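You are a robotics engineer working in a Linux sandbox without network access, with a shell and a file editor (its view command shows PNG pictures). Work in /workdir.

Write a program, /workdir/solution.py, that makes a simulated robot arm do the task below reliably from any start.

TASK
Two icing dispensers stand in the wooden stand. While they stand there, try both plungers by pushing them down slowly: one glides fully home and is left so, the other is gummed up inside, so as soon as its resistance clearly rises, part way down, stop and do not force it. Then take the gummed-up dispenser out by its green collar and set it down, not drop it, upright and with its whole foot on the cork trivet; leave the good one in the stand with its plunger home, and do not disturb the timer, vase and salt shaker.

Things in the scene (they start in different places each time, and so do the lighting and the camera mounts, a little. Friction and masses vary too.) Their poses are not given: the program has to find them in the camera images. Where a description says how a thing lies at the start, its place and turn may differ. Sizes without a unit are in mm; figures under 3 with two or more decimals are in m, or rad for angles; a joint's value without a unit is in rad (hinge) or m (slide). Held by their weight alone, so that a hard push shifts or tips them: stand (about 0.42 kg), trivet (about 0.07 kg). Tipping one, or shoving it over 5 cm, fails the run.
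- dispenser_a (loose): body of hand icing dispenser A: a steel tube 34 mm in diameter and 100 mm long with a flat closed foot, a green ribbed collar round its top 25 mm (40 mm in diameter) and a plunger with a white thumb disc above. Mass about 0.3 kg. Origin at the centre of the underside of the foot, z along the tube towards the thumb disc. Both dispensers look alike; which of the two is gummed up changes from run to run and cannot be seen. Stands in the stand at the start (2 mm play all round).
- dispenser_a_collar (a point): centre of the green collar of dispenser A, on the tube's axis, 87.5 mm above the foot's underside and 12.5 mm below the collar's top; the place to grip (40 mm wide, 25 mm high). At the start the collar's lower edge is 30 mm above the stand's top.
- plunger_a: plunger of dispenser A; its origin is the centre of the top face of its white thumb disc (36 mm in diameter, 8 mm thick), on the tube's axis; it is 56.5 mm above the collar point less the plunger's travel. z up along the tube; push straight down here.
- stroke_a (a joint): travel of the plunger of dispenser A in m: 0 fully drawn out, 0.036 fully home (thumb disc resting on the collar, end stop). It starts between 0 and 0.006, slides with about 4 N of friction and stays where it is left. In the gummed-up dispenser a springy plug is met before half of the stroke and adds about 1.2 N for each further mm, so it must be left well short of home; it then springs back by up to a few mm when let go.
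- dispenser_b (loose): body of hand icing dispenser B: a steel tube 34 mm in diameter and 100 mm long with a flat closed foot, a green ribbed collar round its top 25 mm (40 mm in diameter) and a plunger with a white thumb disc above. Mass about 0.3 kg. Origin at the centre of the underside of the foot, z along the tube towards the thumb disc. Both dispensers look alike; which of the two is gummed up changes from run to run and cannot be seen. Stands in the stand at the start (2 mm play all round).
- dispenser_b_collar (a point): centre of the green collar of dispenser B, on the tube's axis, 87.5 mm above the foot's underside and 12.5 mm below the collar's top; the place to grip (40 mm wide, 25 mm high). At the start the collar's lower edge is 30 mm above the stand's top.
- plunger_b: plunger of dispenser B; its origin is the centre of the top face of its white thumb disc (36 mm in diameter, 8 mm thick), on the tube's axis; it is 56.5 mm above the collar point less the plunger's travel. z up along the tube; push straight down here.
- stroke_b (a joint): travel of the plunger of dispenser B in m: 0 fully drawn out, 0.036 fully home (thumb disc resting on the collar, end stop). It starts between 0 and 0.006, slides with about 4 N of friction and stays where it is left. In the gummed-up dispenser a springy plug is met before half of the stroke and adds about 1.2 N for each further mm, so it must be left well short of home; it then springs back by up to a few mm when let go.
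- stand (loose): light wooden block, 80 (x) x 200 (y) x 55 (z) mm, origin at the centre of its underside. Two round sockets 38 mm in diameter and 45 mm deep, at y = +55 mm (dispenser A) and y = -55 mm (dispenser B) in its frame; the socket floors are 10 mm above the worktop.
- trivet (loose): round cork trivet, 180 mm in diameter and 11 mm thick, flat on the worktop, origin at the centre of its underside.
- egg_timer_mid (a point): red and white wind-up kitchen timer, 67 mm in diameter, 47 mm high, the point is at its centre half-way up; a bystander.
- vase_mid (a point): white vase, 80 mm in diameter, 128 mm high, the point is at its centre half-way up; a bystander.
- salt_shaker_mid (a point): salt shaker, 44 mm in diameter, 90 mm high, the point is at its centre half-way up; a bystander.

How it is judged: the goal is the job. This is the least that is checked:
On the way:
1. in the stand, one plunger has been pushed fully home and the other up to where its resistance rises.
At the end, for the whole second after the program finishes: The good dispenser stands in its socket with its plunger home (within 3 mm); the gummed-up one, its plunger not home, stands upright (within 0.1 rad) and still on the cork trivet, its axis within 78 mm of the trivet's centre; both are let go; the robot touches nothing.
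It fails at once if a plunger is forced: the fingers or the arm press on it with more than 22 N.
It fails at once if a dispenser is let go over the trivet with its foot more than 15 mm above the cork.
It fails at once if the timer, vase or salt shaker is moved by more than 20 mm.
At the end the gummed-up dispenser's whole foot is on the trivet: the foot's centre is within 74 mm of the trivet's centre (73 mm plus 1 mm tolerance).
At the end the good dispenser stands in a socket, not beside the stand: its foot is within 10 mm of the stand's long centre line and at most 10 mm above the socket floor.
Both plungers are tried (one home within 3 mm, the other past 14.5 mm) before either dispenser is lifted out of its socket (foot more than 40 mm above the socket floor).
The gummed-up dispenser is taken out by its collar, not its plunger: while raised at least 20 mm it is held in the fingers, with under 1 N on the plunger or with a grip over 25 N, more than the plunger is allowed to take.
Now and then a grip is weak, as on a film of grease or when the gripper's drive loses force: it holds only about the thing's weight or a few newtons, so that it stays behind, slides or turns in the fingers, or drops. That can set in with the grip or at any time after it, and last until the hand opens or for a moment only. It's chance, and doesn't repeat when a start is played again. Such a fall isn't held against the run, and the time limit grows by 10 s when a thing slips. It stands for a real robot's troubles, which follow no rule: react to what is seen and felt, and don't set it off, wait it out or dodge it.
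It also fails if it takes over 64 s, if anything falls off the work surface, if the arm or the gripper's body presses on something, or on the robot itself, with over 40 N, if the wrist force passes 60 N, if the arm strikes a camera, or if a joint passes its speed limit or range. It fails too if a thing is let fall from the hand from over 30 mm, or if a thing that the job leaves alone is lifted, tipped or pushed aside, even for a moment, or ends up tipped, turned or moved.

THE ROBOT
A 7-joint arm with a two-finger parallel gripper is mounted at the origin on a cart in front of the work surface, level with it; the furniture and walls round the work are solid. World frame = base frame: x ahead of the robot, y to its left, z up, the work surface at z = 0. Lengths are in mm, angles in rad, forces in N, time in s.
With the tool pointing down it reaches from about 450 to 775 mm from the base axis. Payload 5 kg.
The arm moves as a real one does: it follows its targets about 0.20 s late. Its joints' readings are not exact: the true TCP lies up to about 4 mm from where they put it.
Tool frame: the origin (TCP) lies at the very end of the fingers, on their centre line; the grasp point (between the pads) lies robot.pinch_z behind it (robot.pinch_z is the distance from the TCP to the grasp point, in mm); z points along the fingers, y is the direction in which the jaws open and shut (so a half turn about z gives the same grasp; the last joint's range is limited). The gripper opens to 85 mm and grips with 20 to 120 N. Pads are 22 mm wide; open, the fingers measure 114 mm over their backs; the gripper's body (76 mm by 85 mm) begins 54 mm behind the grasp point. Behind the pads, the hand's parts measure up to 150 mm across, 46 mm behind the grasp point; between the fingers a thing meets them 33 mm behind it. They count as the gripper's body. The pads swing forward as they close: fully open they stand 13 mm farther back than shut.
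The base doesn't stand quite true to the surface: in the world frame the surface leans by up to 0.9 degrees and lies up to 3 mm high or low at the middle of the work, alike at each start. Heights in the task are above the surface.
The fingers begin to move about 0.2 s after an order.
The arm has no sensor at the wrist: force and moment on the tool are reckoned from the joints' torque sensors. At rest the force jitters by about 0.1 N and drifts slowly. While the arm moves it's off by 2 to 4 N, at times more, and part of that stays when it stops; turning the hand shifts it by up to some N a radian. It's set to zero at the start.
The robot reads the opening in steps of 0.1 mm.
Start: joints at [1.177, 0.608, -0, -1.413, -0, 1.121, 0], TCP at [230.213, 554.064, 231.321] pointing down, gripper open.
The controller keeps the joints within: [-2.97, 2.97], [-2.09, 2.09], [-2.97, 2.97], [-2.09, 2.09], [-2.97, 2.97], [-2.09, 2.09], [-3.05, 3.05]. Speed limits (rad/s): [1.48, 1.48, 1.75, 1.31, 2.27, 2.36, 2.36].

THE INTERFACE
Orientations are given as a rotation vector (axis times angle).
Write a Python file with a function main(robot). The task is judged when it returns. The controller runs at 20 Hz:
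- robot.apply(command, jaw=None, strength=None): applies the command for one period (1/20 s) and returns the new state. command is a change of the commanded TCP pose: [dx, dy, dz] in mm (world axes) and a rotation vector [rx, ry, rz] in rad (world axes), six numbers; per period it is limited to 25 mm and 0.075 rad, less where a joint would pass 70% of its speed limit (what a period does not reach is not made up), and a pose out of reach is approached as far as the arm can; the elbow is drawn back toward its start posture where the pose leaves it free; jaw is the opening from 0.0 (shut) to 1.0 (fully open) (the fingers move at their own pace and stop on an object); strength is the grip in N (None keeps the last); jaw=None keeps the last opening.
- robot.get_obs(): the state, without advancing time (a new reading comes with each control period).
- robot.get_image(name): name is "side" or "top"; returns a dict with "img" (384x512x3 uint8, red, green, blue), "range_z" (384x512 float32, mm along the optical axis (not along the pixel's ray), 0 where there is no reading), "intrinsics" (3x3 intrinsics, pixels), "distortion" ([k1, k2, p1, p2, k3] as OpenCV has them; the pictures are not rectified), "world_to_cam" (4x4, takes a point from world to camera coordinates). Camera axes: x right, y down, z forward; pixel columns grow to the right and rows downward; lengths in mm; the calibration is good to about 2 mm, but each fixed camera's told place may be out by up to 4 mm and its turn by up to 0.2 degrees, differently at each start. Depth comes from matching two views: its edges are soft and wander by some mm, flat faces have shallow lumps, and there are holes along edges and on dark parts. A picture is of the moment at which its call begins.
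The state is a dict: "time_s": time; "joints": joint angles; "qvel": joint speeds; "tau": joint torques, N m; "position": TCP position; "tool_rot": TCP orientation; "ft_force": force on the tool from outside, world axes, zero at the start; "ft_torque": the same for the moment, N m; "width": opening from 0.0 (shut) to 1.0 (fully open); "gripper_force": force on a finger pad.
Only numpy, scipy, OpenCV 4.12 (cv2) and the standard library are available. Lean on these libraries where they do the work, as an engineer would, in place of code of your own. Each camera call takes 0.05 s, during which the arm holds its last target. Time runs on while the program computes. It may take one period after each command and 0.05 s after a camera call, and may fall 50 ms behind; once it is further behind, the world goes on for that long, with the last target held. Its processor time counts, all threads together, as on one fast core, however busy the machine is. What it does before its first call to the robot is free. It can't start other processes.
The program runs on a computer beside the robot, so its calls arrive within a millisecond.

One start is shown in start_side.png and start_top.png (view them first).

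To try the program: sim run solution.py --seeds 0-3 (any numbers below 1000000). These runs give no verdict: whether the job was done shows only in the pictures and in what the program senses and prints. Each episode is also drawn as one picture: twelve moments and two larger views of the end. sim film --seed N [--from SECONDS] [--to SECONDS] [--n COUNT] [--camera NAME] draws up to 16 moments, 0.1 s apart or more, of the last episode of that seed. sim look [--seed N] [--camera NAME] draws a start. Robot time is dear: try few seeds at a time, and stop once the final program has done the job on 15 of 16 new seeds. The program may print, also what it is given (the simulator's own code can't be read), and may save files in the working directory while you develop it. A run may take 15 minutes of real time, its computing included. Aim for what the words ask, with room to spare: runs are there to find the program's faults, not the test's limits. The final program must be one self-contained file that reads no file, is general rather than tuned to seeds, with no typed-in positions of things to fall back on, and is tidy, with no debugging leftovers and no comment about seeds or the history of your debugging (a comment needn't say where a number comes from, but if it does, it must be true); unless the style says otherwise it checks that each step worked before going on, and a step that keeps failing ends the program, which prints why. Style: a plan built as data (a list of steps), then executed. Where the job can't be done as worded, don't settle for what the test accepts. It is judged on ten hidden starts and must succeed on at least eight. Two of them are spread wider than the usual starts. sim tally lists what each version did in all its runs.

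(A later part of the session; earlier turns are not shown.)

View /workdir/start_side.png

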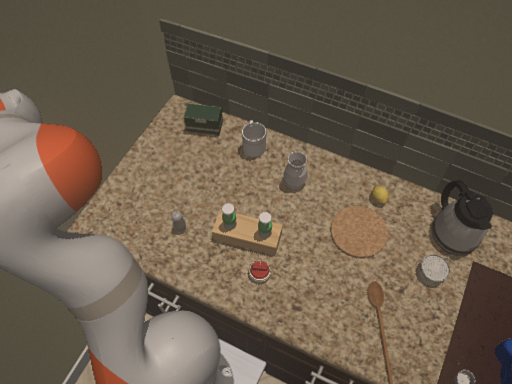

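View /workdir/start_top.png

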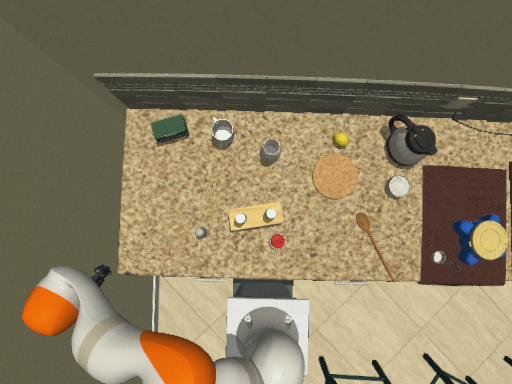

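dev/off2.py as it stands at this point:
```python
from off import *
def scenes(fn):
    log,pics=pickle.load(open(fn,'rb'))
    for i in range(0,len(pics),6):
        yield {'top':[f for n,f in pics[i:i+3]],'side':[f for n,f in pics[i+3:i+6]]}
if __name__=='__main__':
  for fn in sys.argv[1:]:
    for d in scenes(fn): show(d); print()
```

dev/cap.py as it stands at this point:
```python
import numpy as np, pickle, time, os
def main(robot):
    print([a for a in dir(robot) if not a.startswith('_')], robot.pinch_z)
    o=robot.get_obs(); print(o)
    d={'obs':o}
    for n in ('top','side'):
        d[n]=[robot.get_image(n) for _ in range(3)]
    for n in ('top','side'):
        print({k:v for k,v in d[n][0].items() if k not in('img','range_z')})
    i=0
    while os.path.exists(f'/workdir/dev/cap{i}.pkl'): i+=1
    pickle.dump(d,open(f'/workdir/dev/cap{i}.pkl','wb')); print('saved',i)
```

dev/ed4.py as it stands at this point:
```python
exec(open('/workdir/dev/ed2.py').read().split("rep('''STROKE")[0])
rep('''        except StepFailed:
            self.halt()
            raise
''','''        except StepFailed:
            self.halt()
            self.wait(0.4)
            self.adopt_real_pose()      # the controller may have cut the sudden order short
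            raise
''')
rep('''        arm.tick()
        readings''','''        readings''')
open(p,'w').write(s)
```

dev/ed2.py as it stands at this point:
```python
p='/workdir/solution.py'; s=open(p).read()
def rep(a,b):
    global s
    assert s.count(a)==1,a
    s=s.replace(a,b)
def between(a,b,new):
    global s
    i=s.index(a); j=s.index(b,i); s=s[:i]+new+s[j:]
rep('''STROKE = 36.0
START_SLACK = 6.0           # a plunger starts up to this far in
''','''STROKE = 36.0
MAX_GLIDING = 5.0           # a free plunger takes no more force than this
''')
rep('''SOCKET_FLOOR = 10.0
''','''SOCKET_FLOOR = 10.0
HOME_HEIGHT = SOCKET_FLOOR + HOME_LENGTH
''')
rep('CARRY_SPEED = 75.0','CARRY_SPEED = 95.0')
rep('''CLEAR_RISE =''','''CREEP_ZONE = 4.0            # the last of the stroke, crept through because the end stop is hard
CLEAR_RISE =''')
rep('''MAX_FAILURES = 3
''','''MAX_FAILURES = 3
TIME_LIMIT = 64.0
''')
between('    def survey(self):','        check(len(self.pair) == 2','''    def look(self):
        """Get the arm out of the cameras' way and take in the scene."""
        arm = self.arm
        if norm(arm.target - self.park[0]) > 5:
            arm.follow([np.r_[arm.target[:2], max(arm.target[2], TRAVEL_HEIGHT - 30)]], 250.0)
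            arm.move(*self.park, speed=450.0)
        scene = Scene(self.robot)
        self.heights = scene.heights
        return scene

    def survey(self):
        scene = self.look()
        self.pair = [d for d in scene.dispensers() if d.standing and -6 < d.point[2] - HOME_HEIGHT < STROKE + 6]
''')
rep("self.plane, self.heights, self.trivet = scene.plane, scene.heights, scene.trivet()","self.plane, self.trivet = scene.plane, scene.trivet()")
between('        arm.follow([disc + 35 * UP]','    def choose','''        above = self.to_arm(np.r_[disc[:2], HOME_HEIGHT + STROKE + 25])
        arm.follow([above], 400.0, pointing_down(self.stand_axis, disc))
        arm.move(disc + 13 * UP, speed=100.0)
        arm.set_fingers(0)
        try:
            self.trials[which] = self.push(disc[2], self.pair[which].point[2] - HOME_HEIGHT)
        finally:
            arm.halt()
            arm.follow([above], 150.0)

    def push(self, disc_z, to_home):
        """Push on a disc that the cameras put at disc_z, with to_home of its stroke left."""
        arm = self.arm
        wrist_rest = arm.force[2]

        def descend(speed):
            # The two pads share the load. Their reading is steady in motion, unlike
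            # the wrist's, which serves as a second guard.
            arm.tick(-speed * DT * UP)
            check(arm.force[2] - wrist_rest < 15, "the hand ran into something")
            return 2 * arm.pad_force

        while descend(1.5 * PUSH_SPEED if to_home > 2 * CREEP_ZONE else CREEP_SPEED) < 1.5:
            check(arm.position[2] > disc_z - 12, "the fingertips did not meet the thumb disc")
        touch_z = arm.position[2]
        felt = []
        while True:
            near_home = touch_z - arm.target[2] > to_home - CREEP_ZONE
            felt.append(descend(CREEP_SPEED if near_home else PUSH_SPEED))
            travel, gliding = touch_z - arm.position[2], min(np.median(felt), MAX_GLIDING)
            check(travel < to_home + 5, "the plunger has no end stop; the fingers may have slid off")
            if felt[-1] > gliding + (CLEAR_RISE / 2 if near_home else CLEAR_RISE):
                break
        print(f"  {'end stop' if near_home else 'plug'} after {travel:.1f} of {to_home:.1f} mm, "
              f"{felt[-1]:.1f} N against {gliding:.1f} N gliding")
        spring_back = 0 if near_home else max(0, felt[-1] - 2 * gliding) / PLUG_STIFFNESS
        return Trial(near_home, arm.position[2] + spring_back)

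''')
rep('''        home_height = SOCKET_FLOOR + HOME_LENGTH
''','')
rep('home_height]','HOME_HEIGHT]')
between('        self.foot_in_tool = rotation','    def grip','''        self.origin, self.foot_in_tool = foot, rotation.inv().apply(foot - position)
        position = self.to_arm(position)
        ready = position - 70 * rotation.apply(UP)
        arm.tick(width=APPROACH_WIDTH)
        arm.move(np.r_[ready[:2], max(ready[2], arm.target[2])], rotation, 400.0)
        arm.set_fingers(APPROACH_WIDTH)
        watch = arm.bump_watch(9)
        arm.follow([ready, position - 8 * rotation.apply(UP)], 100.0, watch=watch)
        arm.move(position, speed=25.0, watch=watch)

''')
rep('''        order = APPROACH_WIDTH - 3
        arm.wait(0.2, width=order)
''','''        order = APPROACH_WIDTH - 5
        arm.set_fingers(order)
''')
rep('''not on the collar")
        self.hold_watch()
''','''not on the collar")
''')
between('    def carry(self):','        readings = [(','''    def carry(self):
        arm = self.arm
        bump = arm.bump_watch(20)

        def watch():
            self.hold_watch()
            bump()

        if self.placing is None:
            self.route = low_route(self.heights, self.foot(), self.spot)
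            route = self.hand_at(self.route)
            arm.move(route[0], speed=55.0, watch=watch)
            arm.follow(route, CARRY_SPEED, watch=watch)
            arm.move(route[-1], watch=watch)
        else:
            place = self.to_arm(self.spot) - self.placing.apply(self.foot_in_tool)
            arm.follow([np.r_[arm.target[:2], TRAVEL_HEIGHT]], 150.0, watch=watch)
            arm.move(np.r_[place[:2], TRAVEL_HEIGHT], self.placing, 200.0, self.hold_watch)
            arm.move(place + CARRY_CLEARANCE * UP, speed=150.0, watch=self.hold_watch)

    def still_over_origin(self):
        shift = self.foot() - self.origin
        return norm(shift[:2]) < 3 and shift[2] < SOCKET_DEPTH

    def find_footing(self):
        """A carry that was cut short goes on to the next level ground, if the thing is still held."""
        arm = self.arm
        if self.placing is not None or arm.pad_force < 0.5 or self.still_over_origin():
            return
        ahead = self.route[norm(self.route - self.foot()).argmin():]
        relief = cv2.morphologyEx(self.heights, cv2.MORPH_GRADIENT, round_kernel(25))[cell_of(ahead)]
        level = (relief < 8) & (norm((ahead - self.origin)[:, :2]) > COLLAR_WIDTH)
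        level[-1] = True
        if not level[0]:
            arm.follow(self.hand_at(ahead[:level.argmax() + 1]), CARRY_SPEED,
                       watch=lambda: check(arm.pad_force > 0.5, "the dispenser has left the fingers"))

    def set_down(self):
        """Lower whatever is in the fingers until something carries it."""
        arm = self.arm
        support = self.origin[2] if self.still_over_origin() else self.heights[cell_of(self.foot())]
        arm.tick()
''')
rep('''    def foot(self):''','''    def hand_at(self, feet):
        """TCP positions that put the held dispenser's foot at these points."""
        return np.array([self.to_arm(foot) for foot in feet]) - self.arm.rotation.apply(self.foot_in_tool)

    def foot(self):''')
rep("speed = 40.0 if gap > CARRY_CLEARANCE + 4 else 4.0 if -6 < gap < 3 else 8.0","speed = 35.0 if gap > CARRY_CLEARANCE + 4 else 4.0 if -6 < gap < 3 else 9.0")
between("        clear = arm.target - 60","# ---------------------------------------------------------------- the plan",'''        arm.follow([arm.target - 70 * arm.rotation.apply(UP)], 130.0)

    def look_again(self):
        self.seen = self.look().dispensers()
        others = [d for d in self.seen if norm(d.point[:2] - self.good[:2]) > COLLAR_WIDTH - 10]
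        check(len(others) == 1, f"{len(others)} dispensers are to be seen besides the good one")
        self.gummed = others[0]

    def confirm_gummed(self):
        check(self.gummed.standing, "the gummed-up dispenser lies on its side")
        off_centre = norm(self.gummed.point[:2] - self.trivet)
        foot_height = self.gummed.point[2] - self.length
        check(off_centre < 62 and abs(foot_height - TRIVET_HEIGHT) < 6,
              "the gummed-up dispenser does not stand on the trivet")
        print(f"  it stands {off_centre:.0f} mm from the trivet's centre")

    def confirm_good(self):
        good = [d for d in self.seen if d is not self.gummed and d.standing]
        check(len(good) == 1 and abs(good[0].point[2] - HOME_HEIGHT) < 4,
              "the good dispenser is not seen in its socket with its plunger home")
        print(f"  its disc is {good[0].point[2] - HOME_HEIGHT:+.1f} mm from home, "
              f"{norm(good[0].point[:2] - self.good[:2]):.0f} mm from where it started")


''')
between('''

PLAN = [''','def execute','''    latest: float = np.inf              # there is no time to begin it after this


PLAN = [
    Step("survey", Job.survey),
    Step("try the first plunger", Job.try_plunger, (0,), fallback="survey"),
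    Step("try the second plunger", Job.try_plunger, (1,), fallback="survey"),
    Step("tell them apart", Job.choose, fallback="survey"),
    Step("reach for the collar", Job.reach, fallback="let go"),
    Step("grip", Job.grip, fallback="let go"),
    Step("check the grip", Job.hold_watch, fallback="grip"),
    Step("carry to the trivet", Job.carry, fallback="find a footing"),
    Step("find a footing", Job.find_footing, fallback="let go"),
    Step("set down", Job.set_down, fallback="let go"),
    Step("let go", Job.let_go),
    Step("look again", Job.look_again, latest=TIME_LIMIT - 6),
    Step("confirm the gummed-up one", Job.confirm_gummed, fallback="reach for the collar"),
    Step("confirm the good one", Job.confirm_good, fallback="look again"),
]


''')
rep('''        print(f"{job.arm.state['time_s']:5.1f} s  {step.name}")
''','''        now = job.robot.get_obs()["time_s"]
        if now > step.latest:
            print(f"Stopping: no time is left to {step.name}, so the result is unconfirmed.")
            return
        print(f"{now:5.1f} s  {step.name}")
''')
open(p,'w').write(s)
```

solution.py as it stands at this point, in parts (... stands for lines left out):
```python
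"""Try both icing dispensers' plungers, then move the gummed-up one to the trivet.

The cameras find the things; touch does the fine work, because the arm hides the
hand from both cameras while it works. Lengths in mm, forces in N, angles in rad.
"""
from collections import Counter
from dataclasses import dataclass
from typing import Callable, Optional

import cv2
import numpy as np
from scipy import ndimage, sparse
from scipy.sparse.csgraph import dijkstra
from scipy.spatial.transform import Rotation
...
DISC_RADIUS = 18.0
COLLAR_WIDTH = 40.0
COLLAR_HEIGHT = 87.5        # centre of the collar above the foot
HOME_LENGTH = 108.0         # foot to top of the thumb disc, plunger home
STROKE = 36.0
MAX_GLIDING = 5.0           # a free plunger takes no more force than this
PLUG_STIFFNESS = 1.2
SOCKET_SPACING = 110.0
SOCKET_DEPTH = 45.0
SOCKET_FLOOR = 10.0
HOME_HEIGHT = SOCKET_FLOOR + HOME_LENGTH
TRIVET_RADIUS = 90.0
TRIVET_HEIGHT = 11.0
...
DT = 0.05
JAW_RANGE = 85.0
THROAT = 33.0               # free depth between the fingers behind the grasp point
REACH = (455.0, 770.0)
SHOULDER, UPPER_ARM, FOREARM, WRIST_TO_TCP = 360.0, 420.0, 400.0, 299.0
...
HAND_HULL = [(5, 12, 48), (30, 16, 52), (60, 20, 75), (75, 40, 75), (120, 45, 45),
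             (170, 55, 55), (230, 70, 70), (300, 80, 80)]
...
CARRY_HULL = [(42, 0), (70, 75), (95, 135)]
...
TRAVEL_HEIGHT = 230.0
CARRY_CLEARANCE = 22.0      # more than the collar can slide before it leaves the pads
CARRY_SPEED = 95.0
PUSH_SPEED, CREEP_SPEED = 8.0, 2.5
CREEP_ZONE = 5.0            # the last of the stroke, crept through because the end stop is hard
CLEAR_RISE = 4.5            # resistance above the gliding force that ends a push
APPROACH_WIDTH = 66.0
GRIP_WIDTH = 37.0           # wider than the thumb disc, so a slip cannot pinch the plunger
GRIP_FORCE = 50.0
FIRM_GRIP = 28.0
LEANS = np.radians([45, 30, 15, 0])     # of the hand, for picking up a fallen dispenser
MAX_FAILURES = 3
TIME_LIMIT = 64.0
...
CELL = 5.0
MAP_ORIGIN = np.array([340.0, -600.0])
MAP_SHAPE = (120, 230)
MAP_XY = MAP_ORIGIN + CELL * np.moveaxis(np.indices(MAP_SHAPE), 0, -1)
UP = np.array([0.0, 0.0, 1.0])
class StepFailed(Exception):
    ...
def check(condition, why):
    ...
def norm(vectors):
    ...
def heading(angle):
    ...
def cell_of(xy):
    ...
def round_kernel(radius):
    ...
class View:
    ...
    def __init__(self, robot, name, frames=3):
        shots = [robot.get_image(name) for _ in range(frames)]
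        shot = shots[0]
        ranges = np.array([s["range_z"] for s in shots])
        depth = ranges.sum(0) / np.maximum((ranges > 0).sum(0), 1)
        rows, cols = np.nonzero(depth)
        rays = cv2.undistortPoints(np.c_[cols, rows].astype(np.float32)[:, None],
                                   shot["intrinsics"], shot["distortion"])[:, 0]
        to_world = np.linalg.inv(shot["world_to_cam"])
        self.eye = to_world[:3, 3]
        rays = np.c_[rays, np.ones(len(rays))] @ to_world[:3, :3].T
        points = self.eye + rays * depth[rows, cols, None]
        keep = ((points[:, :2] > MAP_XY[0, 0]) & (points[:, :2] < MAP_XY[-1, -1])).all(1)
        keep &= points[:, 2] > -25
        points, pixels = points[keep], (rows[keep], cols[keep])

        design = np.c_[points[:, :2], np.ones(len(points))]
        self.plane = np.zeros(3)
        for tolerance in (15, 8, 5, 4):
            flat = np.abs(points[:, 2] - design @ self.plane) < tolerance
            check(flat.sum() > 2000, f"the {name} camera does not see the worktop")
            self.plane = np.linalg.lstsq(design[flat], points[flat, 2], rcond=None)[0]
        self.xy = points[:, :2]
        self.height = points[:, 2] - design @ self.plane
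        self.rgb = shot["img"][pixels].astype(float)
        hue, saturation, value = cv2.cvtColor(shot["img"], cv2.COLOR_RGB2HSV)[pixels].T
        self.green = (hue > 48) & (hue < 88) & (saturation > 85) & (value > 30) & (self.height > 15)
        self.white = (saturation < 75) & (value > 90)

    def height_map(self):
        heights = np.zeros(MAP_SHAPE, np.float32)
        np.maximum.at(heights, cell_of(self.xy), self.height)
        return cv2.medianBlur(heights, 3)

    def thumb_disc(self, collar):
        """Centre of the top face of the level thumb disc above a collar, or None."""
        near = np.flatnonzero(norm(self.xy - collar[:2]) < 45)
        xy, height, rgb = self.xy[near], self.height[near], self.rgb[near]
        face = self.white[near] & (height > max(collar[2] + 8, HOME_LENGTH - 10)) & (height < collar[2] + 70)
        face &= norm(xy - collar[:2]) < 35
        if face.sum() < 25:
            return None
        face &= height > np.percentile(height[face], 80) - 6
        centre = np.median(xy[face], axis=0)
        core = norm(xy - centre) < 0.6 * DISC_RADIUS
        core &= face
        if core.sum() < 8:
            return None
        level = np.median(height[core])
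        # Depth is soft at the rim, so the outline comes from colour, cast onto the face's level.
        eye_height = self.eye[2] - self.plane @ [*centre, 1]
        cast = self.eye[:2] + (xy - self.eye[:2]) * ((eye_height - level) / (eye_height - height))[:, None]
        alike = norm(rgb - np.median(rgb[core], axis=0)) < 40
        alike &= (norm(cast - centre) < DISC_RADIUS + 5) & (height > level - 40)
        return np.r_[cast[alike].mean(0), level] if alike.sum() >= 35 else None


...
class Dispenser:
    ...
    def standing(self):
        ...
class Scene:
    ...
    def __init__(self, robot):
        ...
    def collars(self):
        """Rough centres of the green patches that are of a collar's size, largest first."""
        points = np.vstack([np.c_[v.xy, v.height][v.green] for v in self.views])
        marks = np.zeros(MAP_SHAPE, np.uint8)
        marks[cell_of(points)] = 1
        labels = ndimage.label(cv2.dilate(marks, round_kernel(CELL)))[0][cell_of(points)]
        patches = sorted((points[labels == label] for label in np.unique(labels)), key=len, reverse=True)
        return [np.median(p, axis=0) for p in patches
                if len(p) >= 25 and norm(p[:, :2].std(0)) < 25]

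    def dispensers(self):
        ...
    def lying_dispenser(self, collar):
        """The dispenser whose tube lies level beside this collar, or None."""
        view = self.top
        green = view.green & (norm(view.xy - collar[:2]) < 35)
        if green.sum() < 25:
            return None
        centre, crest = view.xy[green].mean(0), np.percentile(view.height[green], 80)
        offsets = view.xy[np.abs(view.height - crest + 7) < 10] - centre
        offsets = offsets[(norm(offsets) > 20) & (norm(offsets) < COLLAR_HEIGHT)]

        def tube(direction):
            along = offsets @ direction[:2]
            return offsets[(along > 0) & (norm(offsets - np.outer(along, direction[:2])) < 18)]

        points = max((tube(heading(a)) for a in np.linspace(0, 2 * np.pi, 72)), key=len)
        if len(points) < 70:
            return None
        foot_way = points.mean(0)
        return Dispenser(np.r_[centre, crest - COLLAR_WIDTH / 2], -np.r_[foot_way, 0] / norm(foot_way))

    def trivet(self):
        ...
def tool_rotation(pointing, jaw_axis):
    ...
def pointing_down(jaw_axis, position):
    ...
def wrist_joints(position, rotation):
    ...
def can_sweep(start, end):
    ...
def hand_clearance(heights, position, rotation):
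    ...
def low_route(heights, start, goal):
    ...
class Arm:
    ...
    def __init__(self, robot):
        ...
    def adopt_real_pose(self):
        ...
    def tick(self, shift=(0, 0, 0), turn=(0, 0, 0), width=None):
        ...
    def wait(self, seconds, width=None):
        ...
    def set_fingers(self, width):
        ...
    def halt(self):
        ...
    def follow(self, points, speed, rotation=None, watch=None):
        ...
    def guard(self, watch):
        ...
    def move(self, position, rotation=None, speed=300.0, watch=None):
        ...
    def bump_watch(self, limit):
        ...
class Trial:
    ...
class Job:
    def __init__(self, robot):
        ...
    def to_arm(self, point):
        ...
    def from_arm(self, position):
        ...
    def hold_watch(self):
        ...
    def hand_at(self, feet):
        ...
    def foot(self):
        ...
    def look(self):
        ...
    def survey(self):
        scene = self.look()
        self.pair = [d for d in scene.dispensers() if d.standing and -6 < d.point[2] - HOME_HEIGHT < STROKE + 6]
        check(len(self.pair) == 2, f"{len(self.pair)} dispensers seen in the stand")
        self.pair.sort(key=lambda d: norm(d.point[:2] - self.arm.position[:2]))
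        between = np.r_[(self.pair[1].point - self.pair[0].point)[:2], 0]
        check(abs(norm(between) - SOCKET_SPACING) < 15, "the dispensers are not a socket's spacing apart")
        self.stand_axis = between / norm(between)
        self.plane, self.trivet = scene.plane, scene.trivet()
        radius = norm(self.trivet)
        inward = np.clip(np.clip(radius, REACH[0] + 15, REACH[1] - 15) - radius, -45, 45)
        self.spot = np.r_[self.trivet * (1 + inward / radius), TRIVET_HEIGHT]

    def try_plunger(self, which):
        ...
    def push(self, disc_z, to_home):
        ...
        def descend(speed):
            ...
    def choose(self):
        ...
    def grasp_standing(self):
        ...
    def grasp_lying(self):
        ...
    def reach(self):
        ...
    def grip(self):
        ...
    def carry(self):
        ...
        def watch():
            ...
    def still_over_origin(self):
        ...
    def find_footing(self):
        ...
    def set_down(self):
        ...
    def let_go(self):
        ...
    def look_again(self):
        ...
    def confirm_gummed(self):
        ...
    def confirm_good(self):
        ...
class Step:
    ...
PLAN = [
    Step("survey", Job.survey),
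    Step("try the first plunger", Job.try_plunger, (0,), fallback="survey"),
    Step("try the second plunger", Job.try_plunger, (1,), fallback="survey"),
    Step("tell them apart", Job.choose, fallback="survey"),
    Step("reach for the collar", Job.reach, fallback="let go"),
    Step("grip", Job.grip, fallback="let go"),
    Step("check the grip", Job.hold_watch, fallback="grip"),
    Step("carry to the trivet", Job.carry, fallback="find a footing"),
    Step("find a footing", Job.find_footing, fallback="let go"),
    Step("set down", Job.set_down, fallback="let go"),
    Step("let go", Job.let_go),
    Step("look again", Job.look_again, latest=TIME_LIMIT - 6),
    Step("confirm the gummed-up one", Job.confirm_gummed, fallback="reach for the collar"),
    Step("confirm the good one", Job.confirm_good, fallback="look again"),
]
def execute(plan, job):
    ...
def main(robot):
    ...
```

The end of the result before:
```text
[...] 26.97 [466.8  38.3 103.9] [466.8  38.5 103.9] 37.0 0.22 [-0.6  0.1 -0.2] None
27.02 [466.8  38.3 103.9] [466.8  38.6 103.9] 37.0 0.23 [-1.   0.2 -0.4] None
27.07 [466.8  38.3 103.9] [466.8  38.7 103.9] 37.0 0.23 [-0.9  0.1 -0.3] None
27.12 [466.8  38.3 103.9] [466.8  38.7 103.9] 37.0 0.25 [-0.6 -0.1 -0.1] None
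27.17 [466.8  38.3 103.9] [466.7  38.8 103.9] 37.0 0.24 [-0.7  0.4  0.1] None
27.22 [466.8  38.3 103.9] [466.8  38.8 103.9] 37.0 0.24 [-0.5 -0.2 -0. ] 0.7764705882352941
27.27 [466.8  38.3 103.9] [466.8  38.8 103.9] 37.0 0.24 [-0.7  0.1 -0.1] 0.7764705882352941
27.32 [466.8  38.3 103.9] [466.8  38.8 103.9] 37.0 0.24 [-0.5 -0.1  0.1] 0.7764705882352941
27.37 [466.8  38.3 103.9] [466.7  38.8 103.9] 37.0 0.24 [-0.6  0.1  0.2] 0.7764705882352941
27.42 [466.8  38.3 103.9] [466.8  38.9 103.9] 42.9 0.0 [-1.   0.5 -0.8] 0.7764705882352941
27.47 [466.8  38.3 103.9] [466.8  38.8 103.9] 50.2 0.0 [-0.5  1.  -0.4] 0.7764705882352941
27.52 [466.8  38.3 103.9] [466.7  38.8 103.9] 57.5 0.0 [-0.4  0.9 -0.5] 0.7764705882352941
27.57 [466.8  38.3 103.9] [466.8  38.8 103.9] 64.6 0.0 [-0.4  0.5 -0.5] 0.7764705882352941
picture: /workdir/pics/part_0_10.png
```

```bash
cd /workdir/dev; cat > gm.py <<'E'
from off2 import *
import glob
rows=[]
for fn,k in [('log_17919_1545.pkl',0),('log_17919_1545.pkl',1),('log_17513_1378.pkl',1),('log_17157_1266.pkl',1)]:
    d=list(scenes(fn))[k]; r=[]
    for n in('top','side'):
        im=d[n][0]['img']; h,s,v=cv2.split(cv2.cvtColor(im,cv2.COLOR_RGB2HSV))
        g=(h>48)&(h<88)&(s>85)&(v>30); o=im[...,::-1].copy(); o[g]=(255,0,255)
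        r+= [cv2.resize(a[100:270,150:350],None,fx=2.4,fy=2.4,interpolation=0) for a in (im[...,::-1],o)]
    rows.append(np.hstack(r))
    sc=S.Scene(Fake(d))
    P=np.vstack([np.c_[v.xy,v.height][v.green] for v in sc.views]); C=np.vstack([v.rgb[v.green] for v in sc.views])
    m=np.zeros(S.MAP_SHAPE,np.uint8); m[S.cell_of(P)]=1
    L=S.ndimage.label(cv2.dilate(m,S.round_kernel(5)))[0][S.cell_of(P)]
    for l in np.unique(L):
        p=P[L==l]
        if len(p)>8: print(len(p),np.median(p,0),p.std(0),np.median(cv2.cvtColor(C[L==l].astype(np.uint8)[None],cv2.COLOR_RGB2HSV)[0],0))
    print()
cv2.imwrite('v.png',np.vstack(rows))
E
python3 gm.py
```

View /workdir/dev/v.png

```text
53 [564.8  32.4 107.8] [10.9  8.9  7.8] [ 55.  96. 131.]
43 [585.2 139.5 106.6] [9.3 8.6 8.1] [ 55.  96. 134.]

9 [457.   29.6  99.9] [6.1 5.7 1.5] [ 50.  91. 131.]

36 [482.5 233.6 105.3] [10.1  8.9  7.3] [ 54. 102. 116.]
26 [536.6  61.   28. ] [7.  4.8 4.6] [ 59.  108.5 165. ]
145 [568.7 -16.6  34.9] [10.5  8.6  6.5] [ 60. 110. 155.]

112 [ 581.5 -230.   103.5] [ 7.5 10.4 14.1] [ 65. 128.  85.]
65 [634.4 118.1  96.6] [7.3 9.6 9.7] [ 66. 134.  88.]
```

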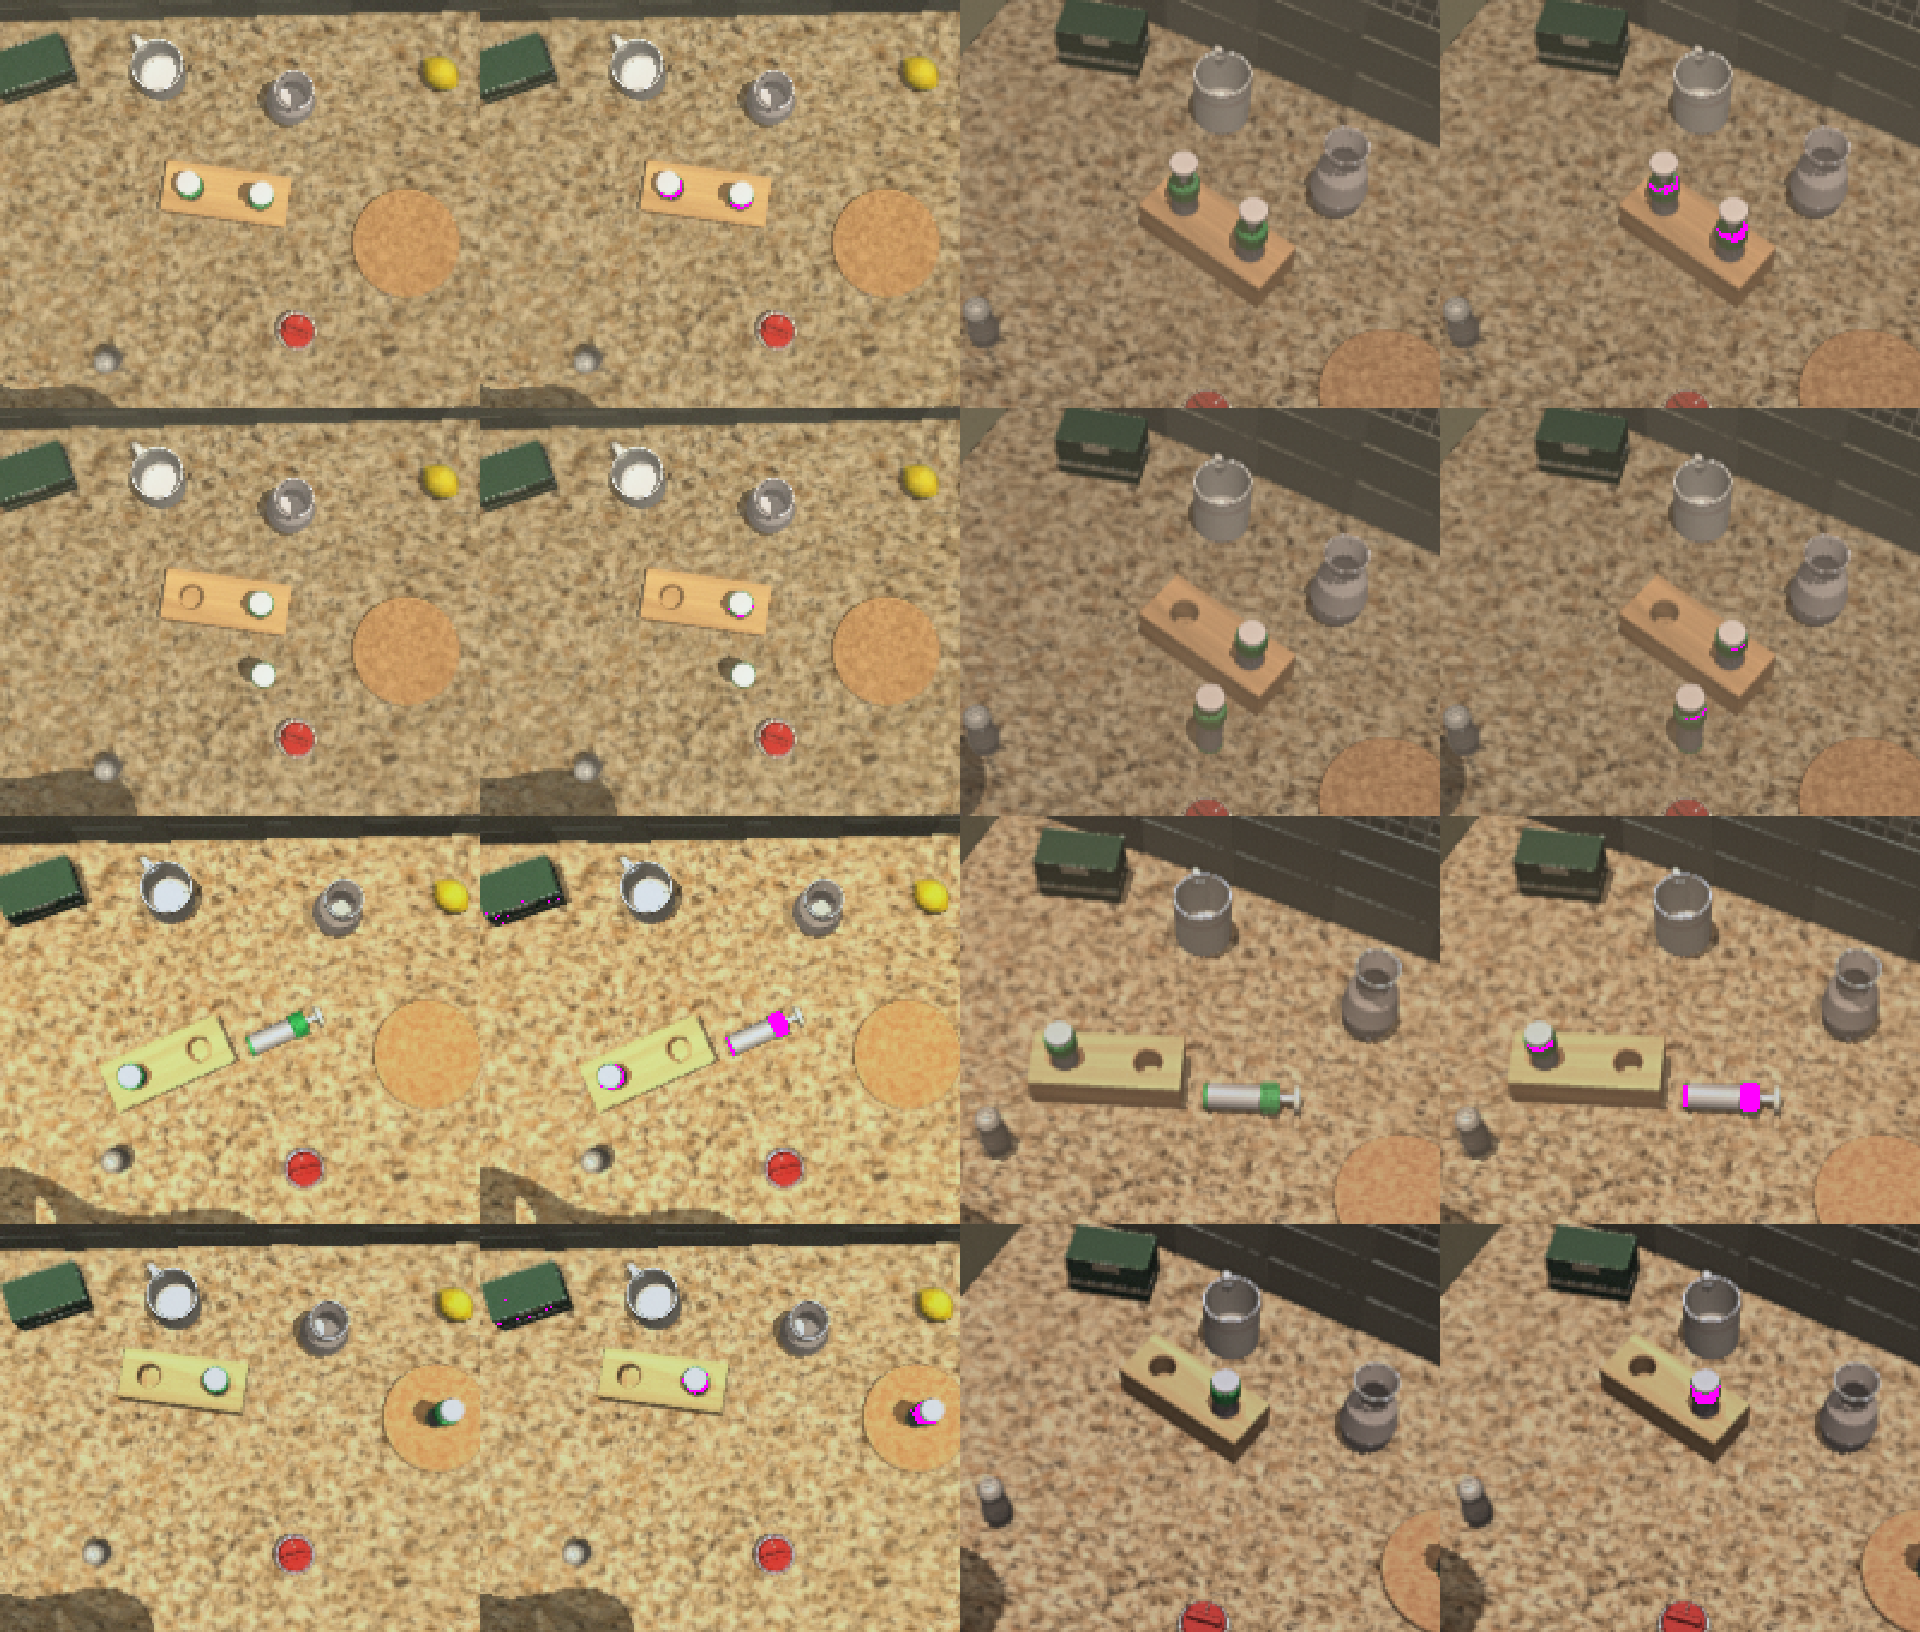

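```bash
cd /workdir; cat > dev/cap.py <<'E'
import pickle, time, os
def main(robot):
    pics=[(n,robot.get_image(n)) for n in ['top']*3+['side']*3]
    pickle.dump(([],pics),open('/workdir/dev/still_%d_%d.pkl'%(time.time()%100000,os.getpid()),'wb'))
E
sim run dev/cap.py --seeds 20-31 | tail -1; cd dev; cat > gs.py <<'E'
from off2 import *
import glob
np.set_printoptions(precision=2)
for fn in sorted(glob.glob('log_*')+glob.glob('still_*')):
    d=next(scenes(fn)); sc=S.Scene(Fake(d))
    t=sc.top; m=(t.height>140)&(t.height<160)&(t.xy[:,0]<780)&(t.xy[:,1]>-200)
    k=np.zeros(S.MAP_SHAPE,np.uint8); k[S.cell_of(t.xy[m])]=1; L,n=S.ndimage.label(k)
    cs=[S.MAP_XY[L==i].mean(0) for i in range(1,n+1) if (L==i).sum()>12]
    out=f'{fn[:11]} {len(cs)} {len(sc.dispensers())}'
    for v in sc.views:
        tab=np.median(v.rgb[abs(v.height)<4],0)
        dist=np.min([S.norm(v.xy-c) for c in cs],0)
        c=v.rgb+8
        g=np.minimum(c[:,1]/c[:,0],c[:,1]/c[:,2]); r=c[:,1]/c[:,0]/(tab[1]/tab[0]); b=c[:,1]/c[:,2]/(tab[1]/tab[2])
        gn=np.minimum(r/1.15,b/.75)
        col=(dist<28)&(v.height>88)&(v.height<108); oth=(dist>40)&(v.height>15)&(v.xy[:,0]<790)&(abs(v.xy[:,1]-20)<330)
        out+=f' | tab{tab.astype(int)} raw{np.percentile(g[col],[50,80])} o{np.percentile(g[oth],99.7):.2f} nrm{np.percentile(gn[col],[50,80])} o{np.percentile(gn[oth],99.7):.2f}'
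    print(out)
E
OPENBLAS_NUM_THREADS=1 python3 gs.py
```

```text
12 run
log_16969_1 2 2 | tab[169 144 100] raw[1.77 1.92] o1.26 nrm[1.65 1.78] o1.22 | tab[158 132 101] raw[1.61 1.67] o1.20 nrm[1.65 1.7 ] o1.23
log_16987_1 2 2 | tab[192 166 120] raw[1.27 1.61] o1.20 nrm[1.27 1.58] o1.18 | tab[180 155 122] raw[1.56 1.6 ] o1.17 nrm[1.63 1.67] o1.21
log_17144_1 2 2 | tab[174 152 114] raw[1.13 1.67] o1.27 nrm[1.13 1.67] o1.27 | tab[147 126 100] raw[1.57 1.63] o1.18 nrm[1.66 1.72] o1.21
log_17156_1 2 2 | tab[170 149 111] raw[1.3  1.63] o1.21 nrm[1.29 1.62] o1.20 | tab[154 132 107] raw[1.55 1.59] o1.17 nrm[1.67 1.72] o1.24
log_17157_1 2 2 | tab[202 172 121] raw[1.73 1.86] o1.28 nrm[1.62 1.74] o1.21 | tab[178 147 112] raw[1.6  1.68] o1.22 nrm[1.63 1.71] o1.28
log_17185_1 2 2 | tab[204 178 128] raw[1.52 1.75] o1.32 nrm[1.48 1.68] o1.27 | tab[156 132 102] raw[1.25 1.38] o1.18 nrm[1.28 1.42] o1.21
log_17466_1 2 2 | tab[167 146 107] raw[1.6  1.79] o1.22 nrm[1.58 1.75] o1.20 | tab[178 154 122] raw[1.32 1.54] o1.07 nrm[1.32 1.57] o1.07
log_17513_1 2 2 | tab[210 177 121] raw[1.1  1.66] o1.31 nrm[1.14 1.63] o1.24 | tab[179 147 110] raw[1.18 1.4 ] o1.08 nrm[1.25 1.48] o1.14
log_17728_1 2 2 | tab[167 146 107] raw[1.6  1.79] o1.22 nrm[1.58 1.75] o1.20 | tab[178 154 122] raw[1.32 1.54] o1.07 nrm[1.32 1.57] o1.07
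log_17845_1 2 2 | tab[189 164 118] raw[1.19 1.59] o1.11 nrm[1.19 1.59] o1.08 | tab[179 153 120] raw[1.26 1.45] o1.10 nrm[1.28 1.48] o1.11
log_17919_1 2 2 | tab[177 151 110] raw[1.09 1.58] o1.09 nrm[1.11 1.57] o1.11 | tab[151 127  97] raw[1.14 1.34] o1.03 nrm[1.18 1.38] o1.07
still_18007 2 2 | tab[180 158 118] raw[1.08 1.66] o1.03 nrm[1.07 1.65] o1.02 | tab[172 149 118] raw[1.55 1.61] o1.22 nrm[1.63 1.7 ] o1.26
still_18008 2 2 | tab[139 122  89] raw[1.15 1.74] o1.31 nrm[1.14 1.7 ] o1.27 | tab[141 121  96] raw[1.61 1.65] o1.19 nrm[1.71 1.74] o1.25
still_18010 2 2 | tab[152 129  91] raw[1.69 1.82] o1.21 nrm[1.62 1.73] o1.21 | tab[154 127  96] raw[1.6  1.66] o1.22 nrm[1.62 1.68] o1.26
still_18013 2 2 | tab[208 177 127] raw[1.54 1.77] o1.33 nrm[1.47 1.71] o1.28 | tab[156 131 101] raw[1.2  1.42] o1.07 nrm[1.24 1.47] o1.11
still_18023 2 3 | tab[189 166 122] raw[1.08 1.49] o1.29 nrm[1.07 1.47] o1.26 | tab[165 143 113] raw[1.54 1.62] o1.21 nrm[1.62 1.7 ] o1.25
still_18024 2 2 | tab[172 148 108] raw[1.04 1.42] o1.26 nrm[1.05 1.43] o1.26 | tab[136 115  89] raw[1.41 1.57] o1.06 nrm[1.45 1.62] o1.09
still_18029 2 2 | tab[167 146 106] raw[1.14 1.78] o1.27 nrm[1.13 1.72] o1.24 | tab[159 137 108] raw[1.56 1.6 ] o1.19 nrm[1.64 1.68] o1.23
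still_18030 2 2 | tab[176 156 118] raw[1.04 1.25] o1.22 nrm[1.02 1.24] o1.21 | tab[158 138 110] raw[1.56 1.61] o1.21 nrm[1.66 1.71] o1.25
still_18037 2 2 | tab[179 159 120] raw[1.54 1.68] o1.22 nrm[1.55 1.69] o1.21 | tab[154 135 109] raw[1.48 1.54] o1.18 nrm[1.59 1.65] o1.22
still_18042 2 2 | tab[176 151 108] raw[1.57 1.81] o1.31 nrm[1.53 1.75] o1.25 | tab[155 132 102] raw[1.28 1.48] o1.05 nrm[1.3  1.51] o1.07
still_18044 2 2 | tab[191 167 118] raw[1.5 1.6] o1.25 nrm[1.42 1.52] o1.23 | tab[174 148 114] raw[1.47 1.54] o1.24 nrm[1.51 1.58] o1.27
still_18047 2 2 | tab[154 136 102] raw[1.05 1.25] o1.24 nrm[1.03 1.23] o1.24 | tab[141 123  99] raw[1.53 1.58] o1.19 nrm[1.64 1.7 ] o1.25
```

```bash
cd /workdir; cat > dev/ed5.py <<'E'
exec(open('/workdir/dev/ed2.py').read().split("rep('''STROKE")[0])
between('        self.rgb = shot','    def height_map','''        self.rgb = np.mean([s["img"][pixels] for s in shots], axis=0)
        red, green, blue = self.rgb.T
        self.green = (green > 1.1 * np.maximum(red, blue) + 2) & (self.height > 15)
        self.pale = ~self.green & (blue > np.median(blue[flat]))

''')
rep("self.white[near]","self.pale[near]")
rep("offsets = view.xy[np.abs(view.height - crest + 7) < 10] - centre","offsets = view.xy[view.pale & (np.abs(view.height - crest + 7) < 10)] - centre")
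rep("if len(points) < 70:","if len(points) < 50:")
rep("if len(p) >= 25 and","if len(p) >= 12 and")
between("        self.pair = [d for d in scene","        self.stand_axis =",'''        standing = [d for d in scene.dispensers() if d.standing and -6 < d.point[2] - HOME_HEIGHT < STROKE + 6]
        pairs = [(a, b) for a, b in combinations(standing, 2)
                 if abs(norm((a.point - b.point)[:2]) - SOCKET_SPACING) < 15]
        check(pairs, f"no two of the {len(standing)} dispensers seen are a socket's spacing apart")
        self.pair = sorted(pairs[0], key=lambda d: norm(d.point[:2] - self.arm.position[:2]))
        between = np.r_[(self.pair[1].point - self.pair[0].point)[:2], 0]
''')
rep("from typing","from itertools import combinations\nfrom typing")
rep('''        check(len(others) == 1, f"{len(others)} dispensers are to be seen besides the good one")
        self.gummed = others[0]
''','''        check(others, "the gummed-up dispenser is not to be seen")
        self.gummed = min(others, key=lambda d: norm(d.point[:2] - self.released_at[:2]))
''')
rep('''        arm.set_fingers(APPROACH_WIDTH)
        arm.follow([arm.target - 70''','''        arm.set_fingers(APPROACH_WIDTH)
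        self.released_at = arm.position
        arm.follow([arm.target - 70''')
rep('''        good = [d for d in self.seen if d is not self.gummed and d.standing]
        check(len(good) == 1 and''','''        good = [d for d in self.seen if d.standing and norm(d.point[:2] - self.good[:2]) < COLLAR_WIDTH - 10]
        check(good and''')
open(p,'w').write(s)
E
python3 dev/ed5.py; cd dev; cat > all.py <<'E'
from off2 import *
import glob
for fn in sorted(glob.glob('log_*')+glob.glob('still_*')):
  for k,d in enumerate(scenes(fn)):
    sc=S.Scene(Fake(d)); ds=sc.dispensers(); cs=sc.collars()
    n=[sum(int((v.green&(S.norm(v.xy-x.point[:2])<35)).sum()) for v in sc.views) for x in ds]
    both=[sum(v.thumb_disc(c) is not None for v in sc.views) for c in cs]
    print(fn[:11],k,both,n,*[f"{x.point}{'' if x.standing else x.axis}" for x in ds],sc.trivet(), round(S.norm((ds[0].point-ds[1].point)[:2]),1) if k==0 else '')
E
OPENBLAS_NUM_THREADS=1 python3 all.py
```

```text
log_16969_1 0 [2, 2] [155, 152] [630.2 250.6 150.2] [656.4 143.  150.4] [ 550. -135.] 110.7
log_16969_1 1 [2, 2] [125, 94] [656.5 143.1 135.4] [629.7 250.6 118.9] [ 555. -135.] 
log_16969_1 2 [2, 2] [134, 95] [ 550.2 -133.3  137. ] [630.1 251.2 117.9] [ 550. -135.] 
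log_16987_1 0 [2, 2] [140, 141] [574.5  28.4 150. ] [607.8 133.2 149. ] [ 590. -185.] 109.9
log_16987_1 1 [2, 2] [116, 79] [574.   28.7 135. ] [607.  133.6 117.7] [ 590. -185.] 
log_16987_1 2 [2, 2] [147, 82] [ 592.2 -181.2  137. ] [607.7 136.  118. ] [ 590. -185.] 
log_17144_1 0 [2, 2] [151, 138] [628.1 -43.8 151.3] [611.7  64.7 150.4] [ 465. -215.] 109.8
log_17144_1 1 [2, 2] [137, 89] [ 466.2 -213.7  137.7] [628.  -43.7 118.4] [ 465. -215.] 
log_17156_1 0 [2, 2] [155, 151] [626.5 163.9 152.9] [660.6 268.6 149.7] [ 515. -125.] 110.2
log_17156_1 1 [2, 2] [124, 96] [ 516.2 -123.2  136.1] [626.9 163.1 117. ] [ 515. -125.] 
log_17157_1 0 [2, 2] [152, 153] [647.  124.3 153. ] [663.3 232.9 149.2] [ 590. -235.] 109.8
log_17157_1 1 [2, 2] [142, 93] [ 591.5 -232.7  137. ] [646.9 124.6 119.8] [ 590. -235.] 
log_17185_1 0 [2, 2] [138, 138] [510.9 306.  150.8] [541.1 199.  151.8] [ 505. -155.] 111.2
log_17185_1 1 [2, 2] [111, 84] [540.1 201.2 136.7] [511.  306.1 118.6] [ 505. -155.] 
log_17185_1 2 [2, 2] [120, 82] [ 505.1 -152.   137.9] [511.  306.1 118.8] [ 510. -155.] 
log_17466_1 0 [2, 2] [138, 135] [644.9 143.6 150.9] [611.4  38.5 152.3] [ 535. -130.] 110.3
log_17466_1 1 [0, 2, 0] [180, 92] [489.2 177.7  19.2][-0.9  0.3 -0. ] [611.   38.2 119.3] [ 535. -130.] 
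log_17466_1 2 [0, 2, 0] [181, 91] [489.5 177.4  18.8][-0.9  0.3 -0. ] [611.2  38.3 119.2] [ 535. -130.] 
log_17466_1 3 [0, 2, 0] [186, 91] [489.8 177.6  19. ][-0.9  0.3 -0. ] [611.3  38.4 119.1] [ 535. -130.] 
log_17466_1 4 [0, 2, 0] [186, 92] [489.2 176.9  18.7][-0.9  0.3 -0. ] [610.9  38.2 119.8] [ 535. -130.] 
log_17513_1 0 [2, 2] [142, 129] [495.5 246.3 150.9] [537.  144.2 151.7] [ 520. -225.] 110.2
log_17513_1 1 [0, 2, 0] [154, 88] [571.2 -12.   18.9][ 0.4 -0.9 -0. ] [494.9 246.3 117. ] [ 520. -225.] 
log_17513_1 2 [2, 2] [117, 87] [ 523.  -231.   137.6] [494.8 246.5 116.6] [ 520. -225.] 
log_17728_1 0 [2, 2] [138, 135] [644.9 143.6 150.9] [611.4  38.5 152.3] [ 535. -130.] 110.3
log_17728_1 1 [2, 2] [126, 91] [576.  145.7 126.9] [611.6  38.5 118.1] [ 535. -130.] 
log_17728_1 2 [2, 2] [122, 92] [533.3 105.6 125.6] [611.1  38.3 119.3] [ 535. -130.] 
log_17845_1 0 [2, 2] [138, 135] [499.7 191.9 147.8] [533.5  87.9 148.1] [595. -85.] 109.3
log_17845_1 1 [2, 2] [118, 89] [557.6 -30.4 136.5] [498.8 192.3 117.2] [595. -85.] 
log_17845_1 2 [2, 2] [131, 87] [593.8 -79.6 137.3] [498.8 192.5 117. ] [595. -85.] 
log_17919_1 0 [2, 2] [94, 89] [576.1  39.5 152.3] [595.  147.3 152.8] [ 500. -200.] 109.5
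log_17919_1 1 [2, 2] [58, 39] [576.   39.4 117.8] [467.3  38.8 127. ] [ 500. -200.] 
log_17919_1 2 [2, 2] [59, 40] [576.   39.5 117.8] [467.2  38.7 126.3] [ 500. -200.] 
log_17919_1 3 [2, 2] [59, 42] [576.1  39.6 117.7] [467.4  39.  126.2] [ 500. -200.] 
still_18007 0 [2, 2] [156, 141] [602.9 185.4 150.1] [598.2  75.3 149. ] [ 490. -120.] 110.1
still_18008 0 [2, 2] [156, 145] [513.3 216.1 149.3] [539.3 108.9 151.1] [ 420. -130.] 110.3
still_18010 0 [2, 2] [168, 155] [652.9 266.5 153.7] [656.4 156.2 149.4] [ 500. -190.] 110.4
still_18013 0 [2, 2] [136, 123] [582.9 272.1 152.7] [619.6 169.7 147.9] [ 525. -220.] 108.7
still_18023 0 [2, 2] [136, 132] [558.1   5.6 149.4] [534.9 113.4 150.7] [ 605. -235.] 110.2
still_18024 0 [2, 2] [134, 128] [560.3  -0.6 151. ] [544.  107.4 149.6] [ 480. -230.] 109.2
still_18029 0 [2, 2] [150, 144] [515.1 240.1 150.6] [548.4 135.7 154.1] [ 685. -145.] 109.6
still_18030 0 [2, 2] [140, 138] [524.6   2.8 150.2] [496.1 108.5 152.8] [ 605. -255.] 109.4
still_18037 0 [2, 2] [152, 146] [505.  331.7 148.4] [525.4 224.1 149.5] [ 595. -185.] 109.5
still_18042 0 [2, 2] [137, 133] [615.2 208.6 148.6] [609.6  99.  150.1] [ 420. -150.] 109.7
still_18044 0 [2, 2] [164, 153] [710.5 -67.1 150.5] [689.7  40.4 148.5] [ 620. -310.] 109.5
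still_18047 0 [2, 2] [141, 138] [504.1  -3.9 148.3] [473.1 101.6 153.3] [ 650. -190.] 109.9
```

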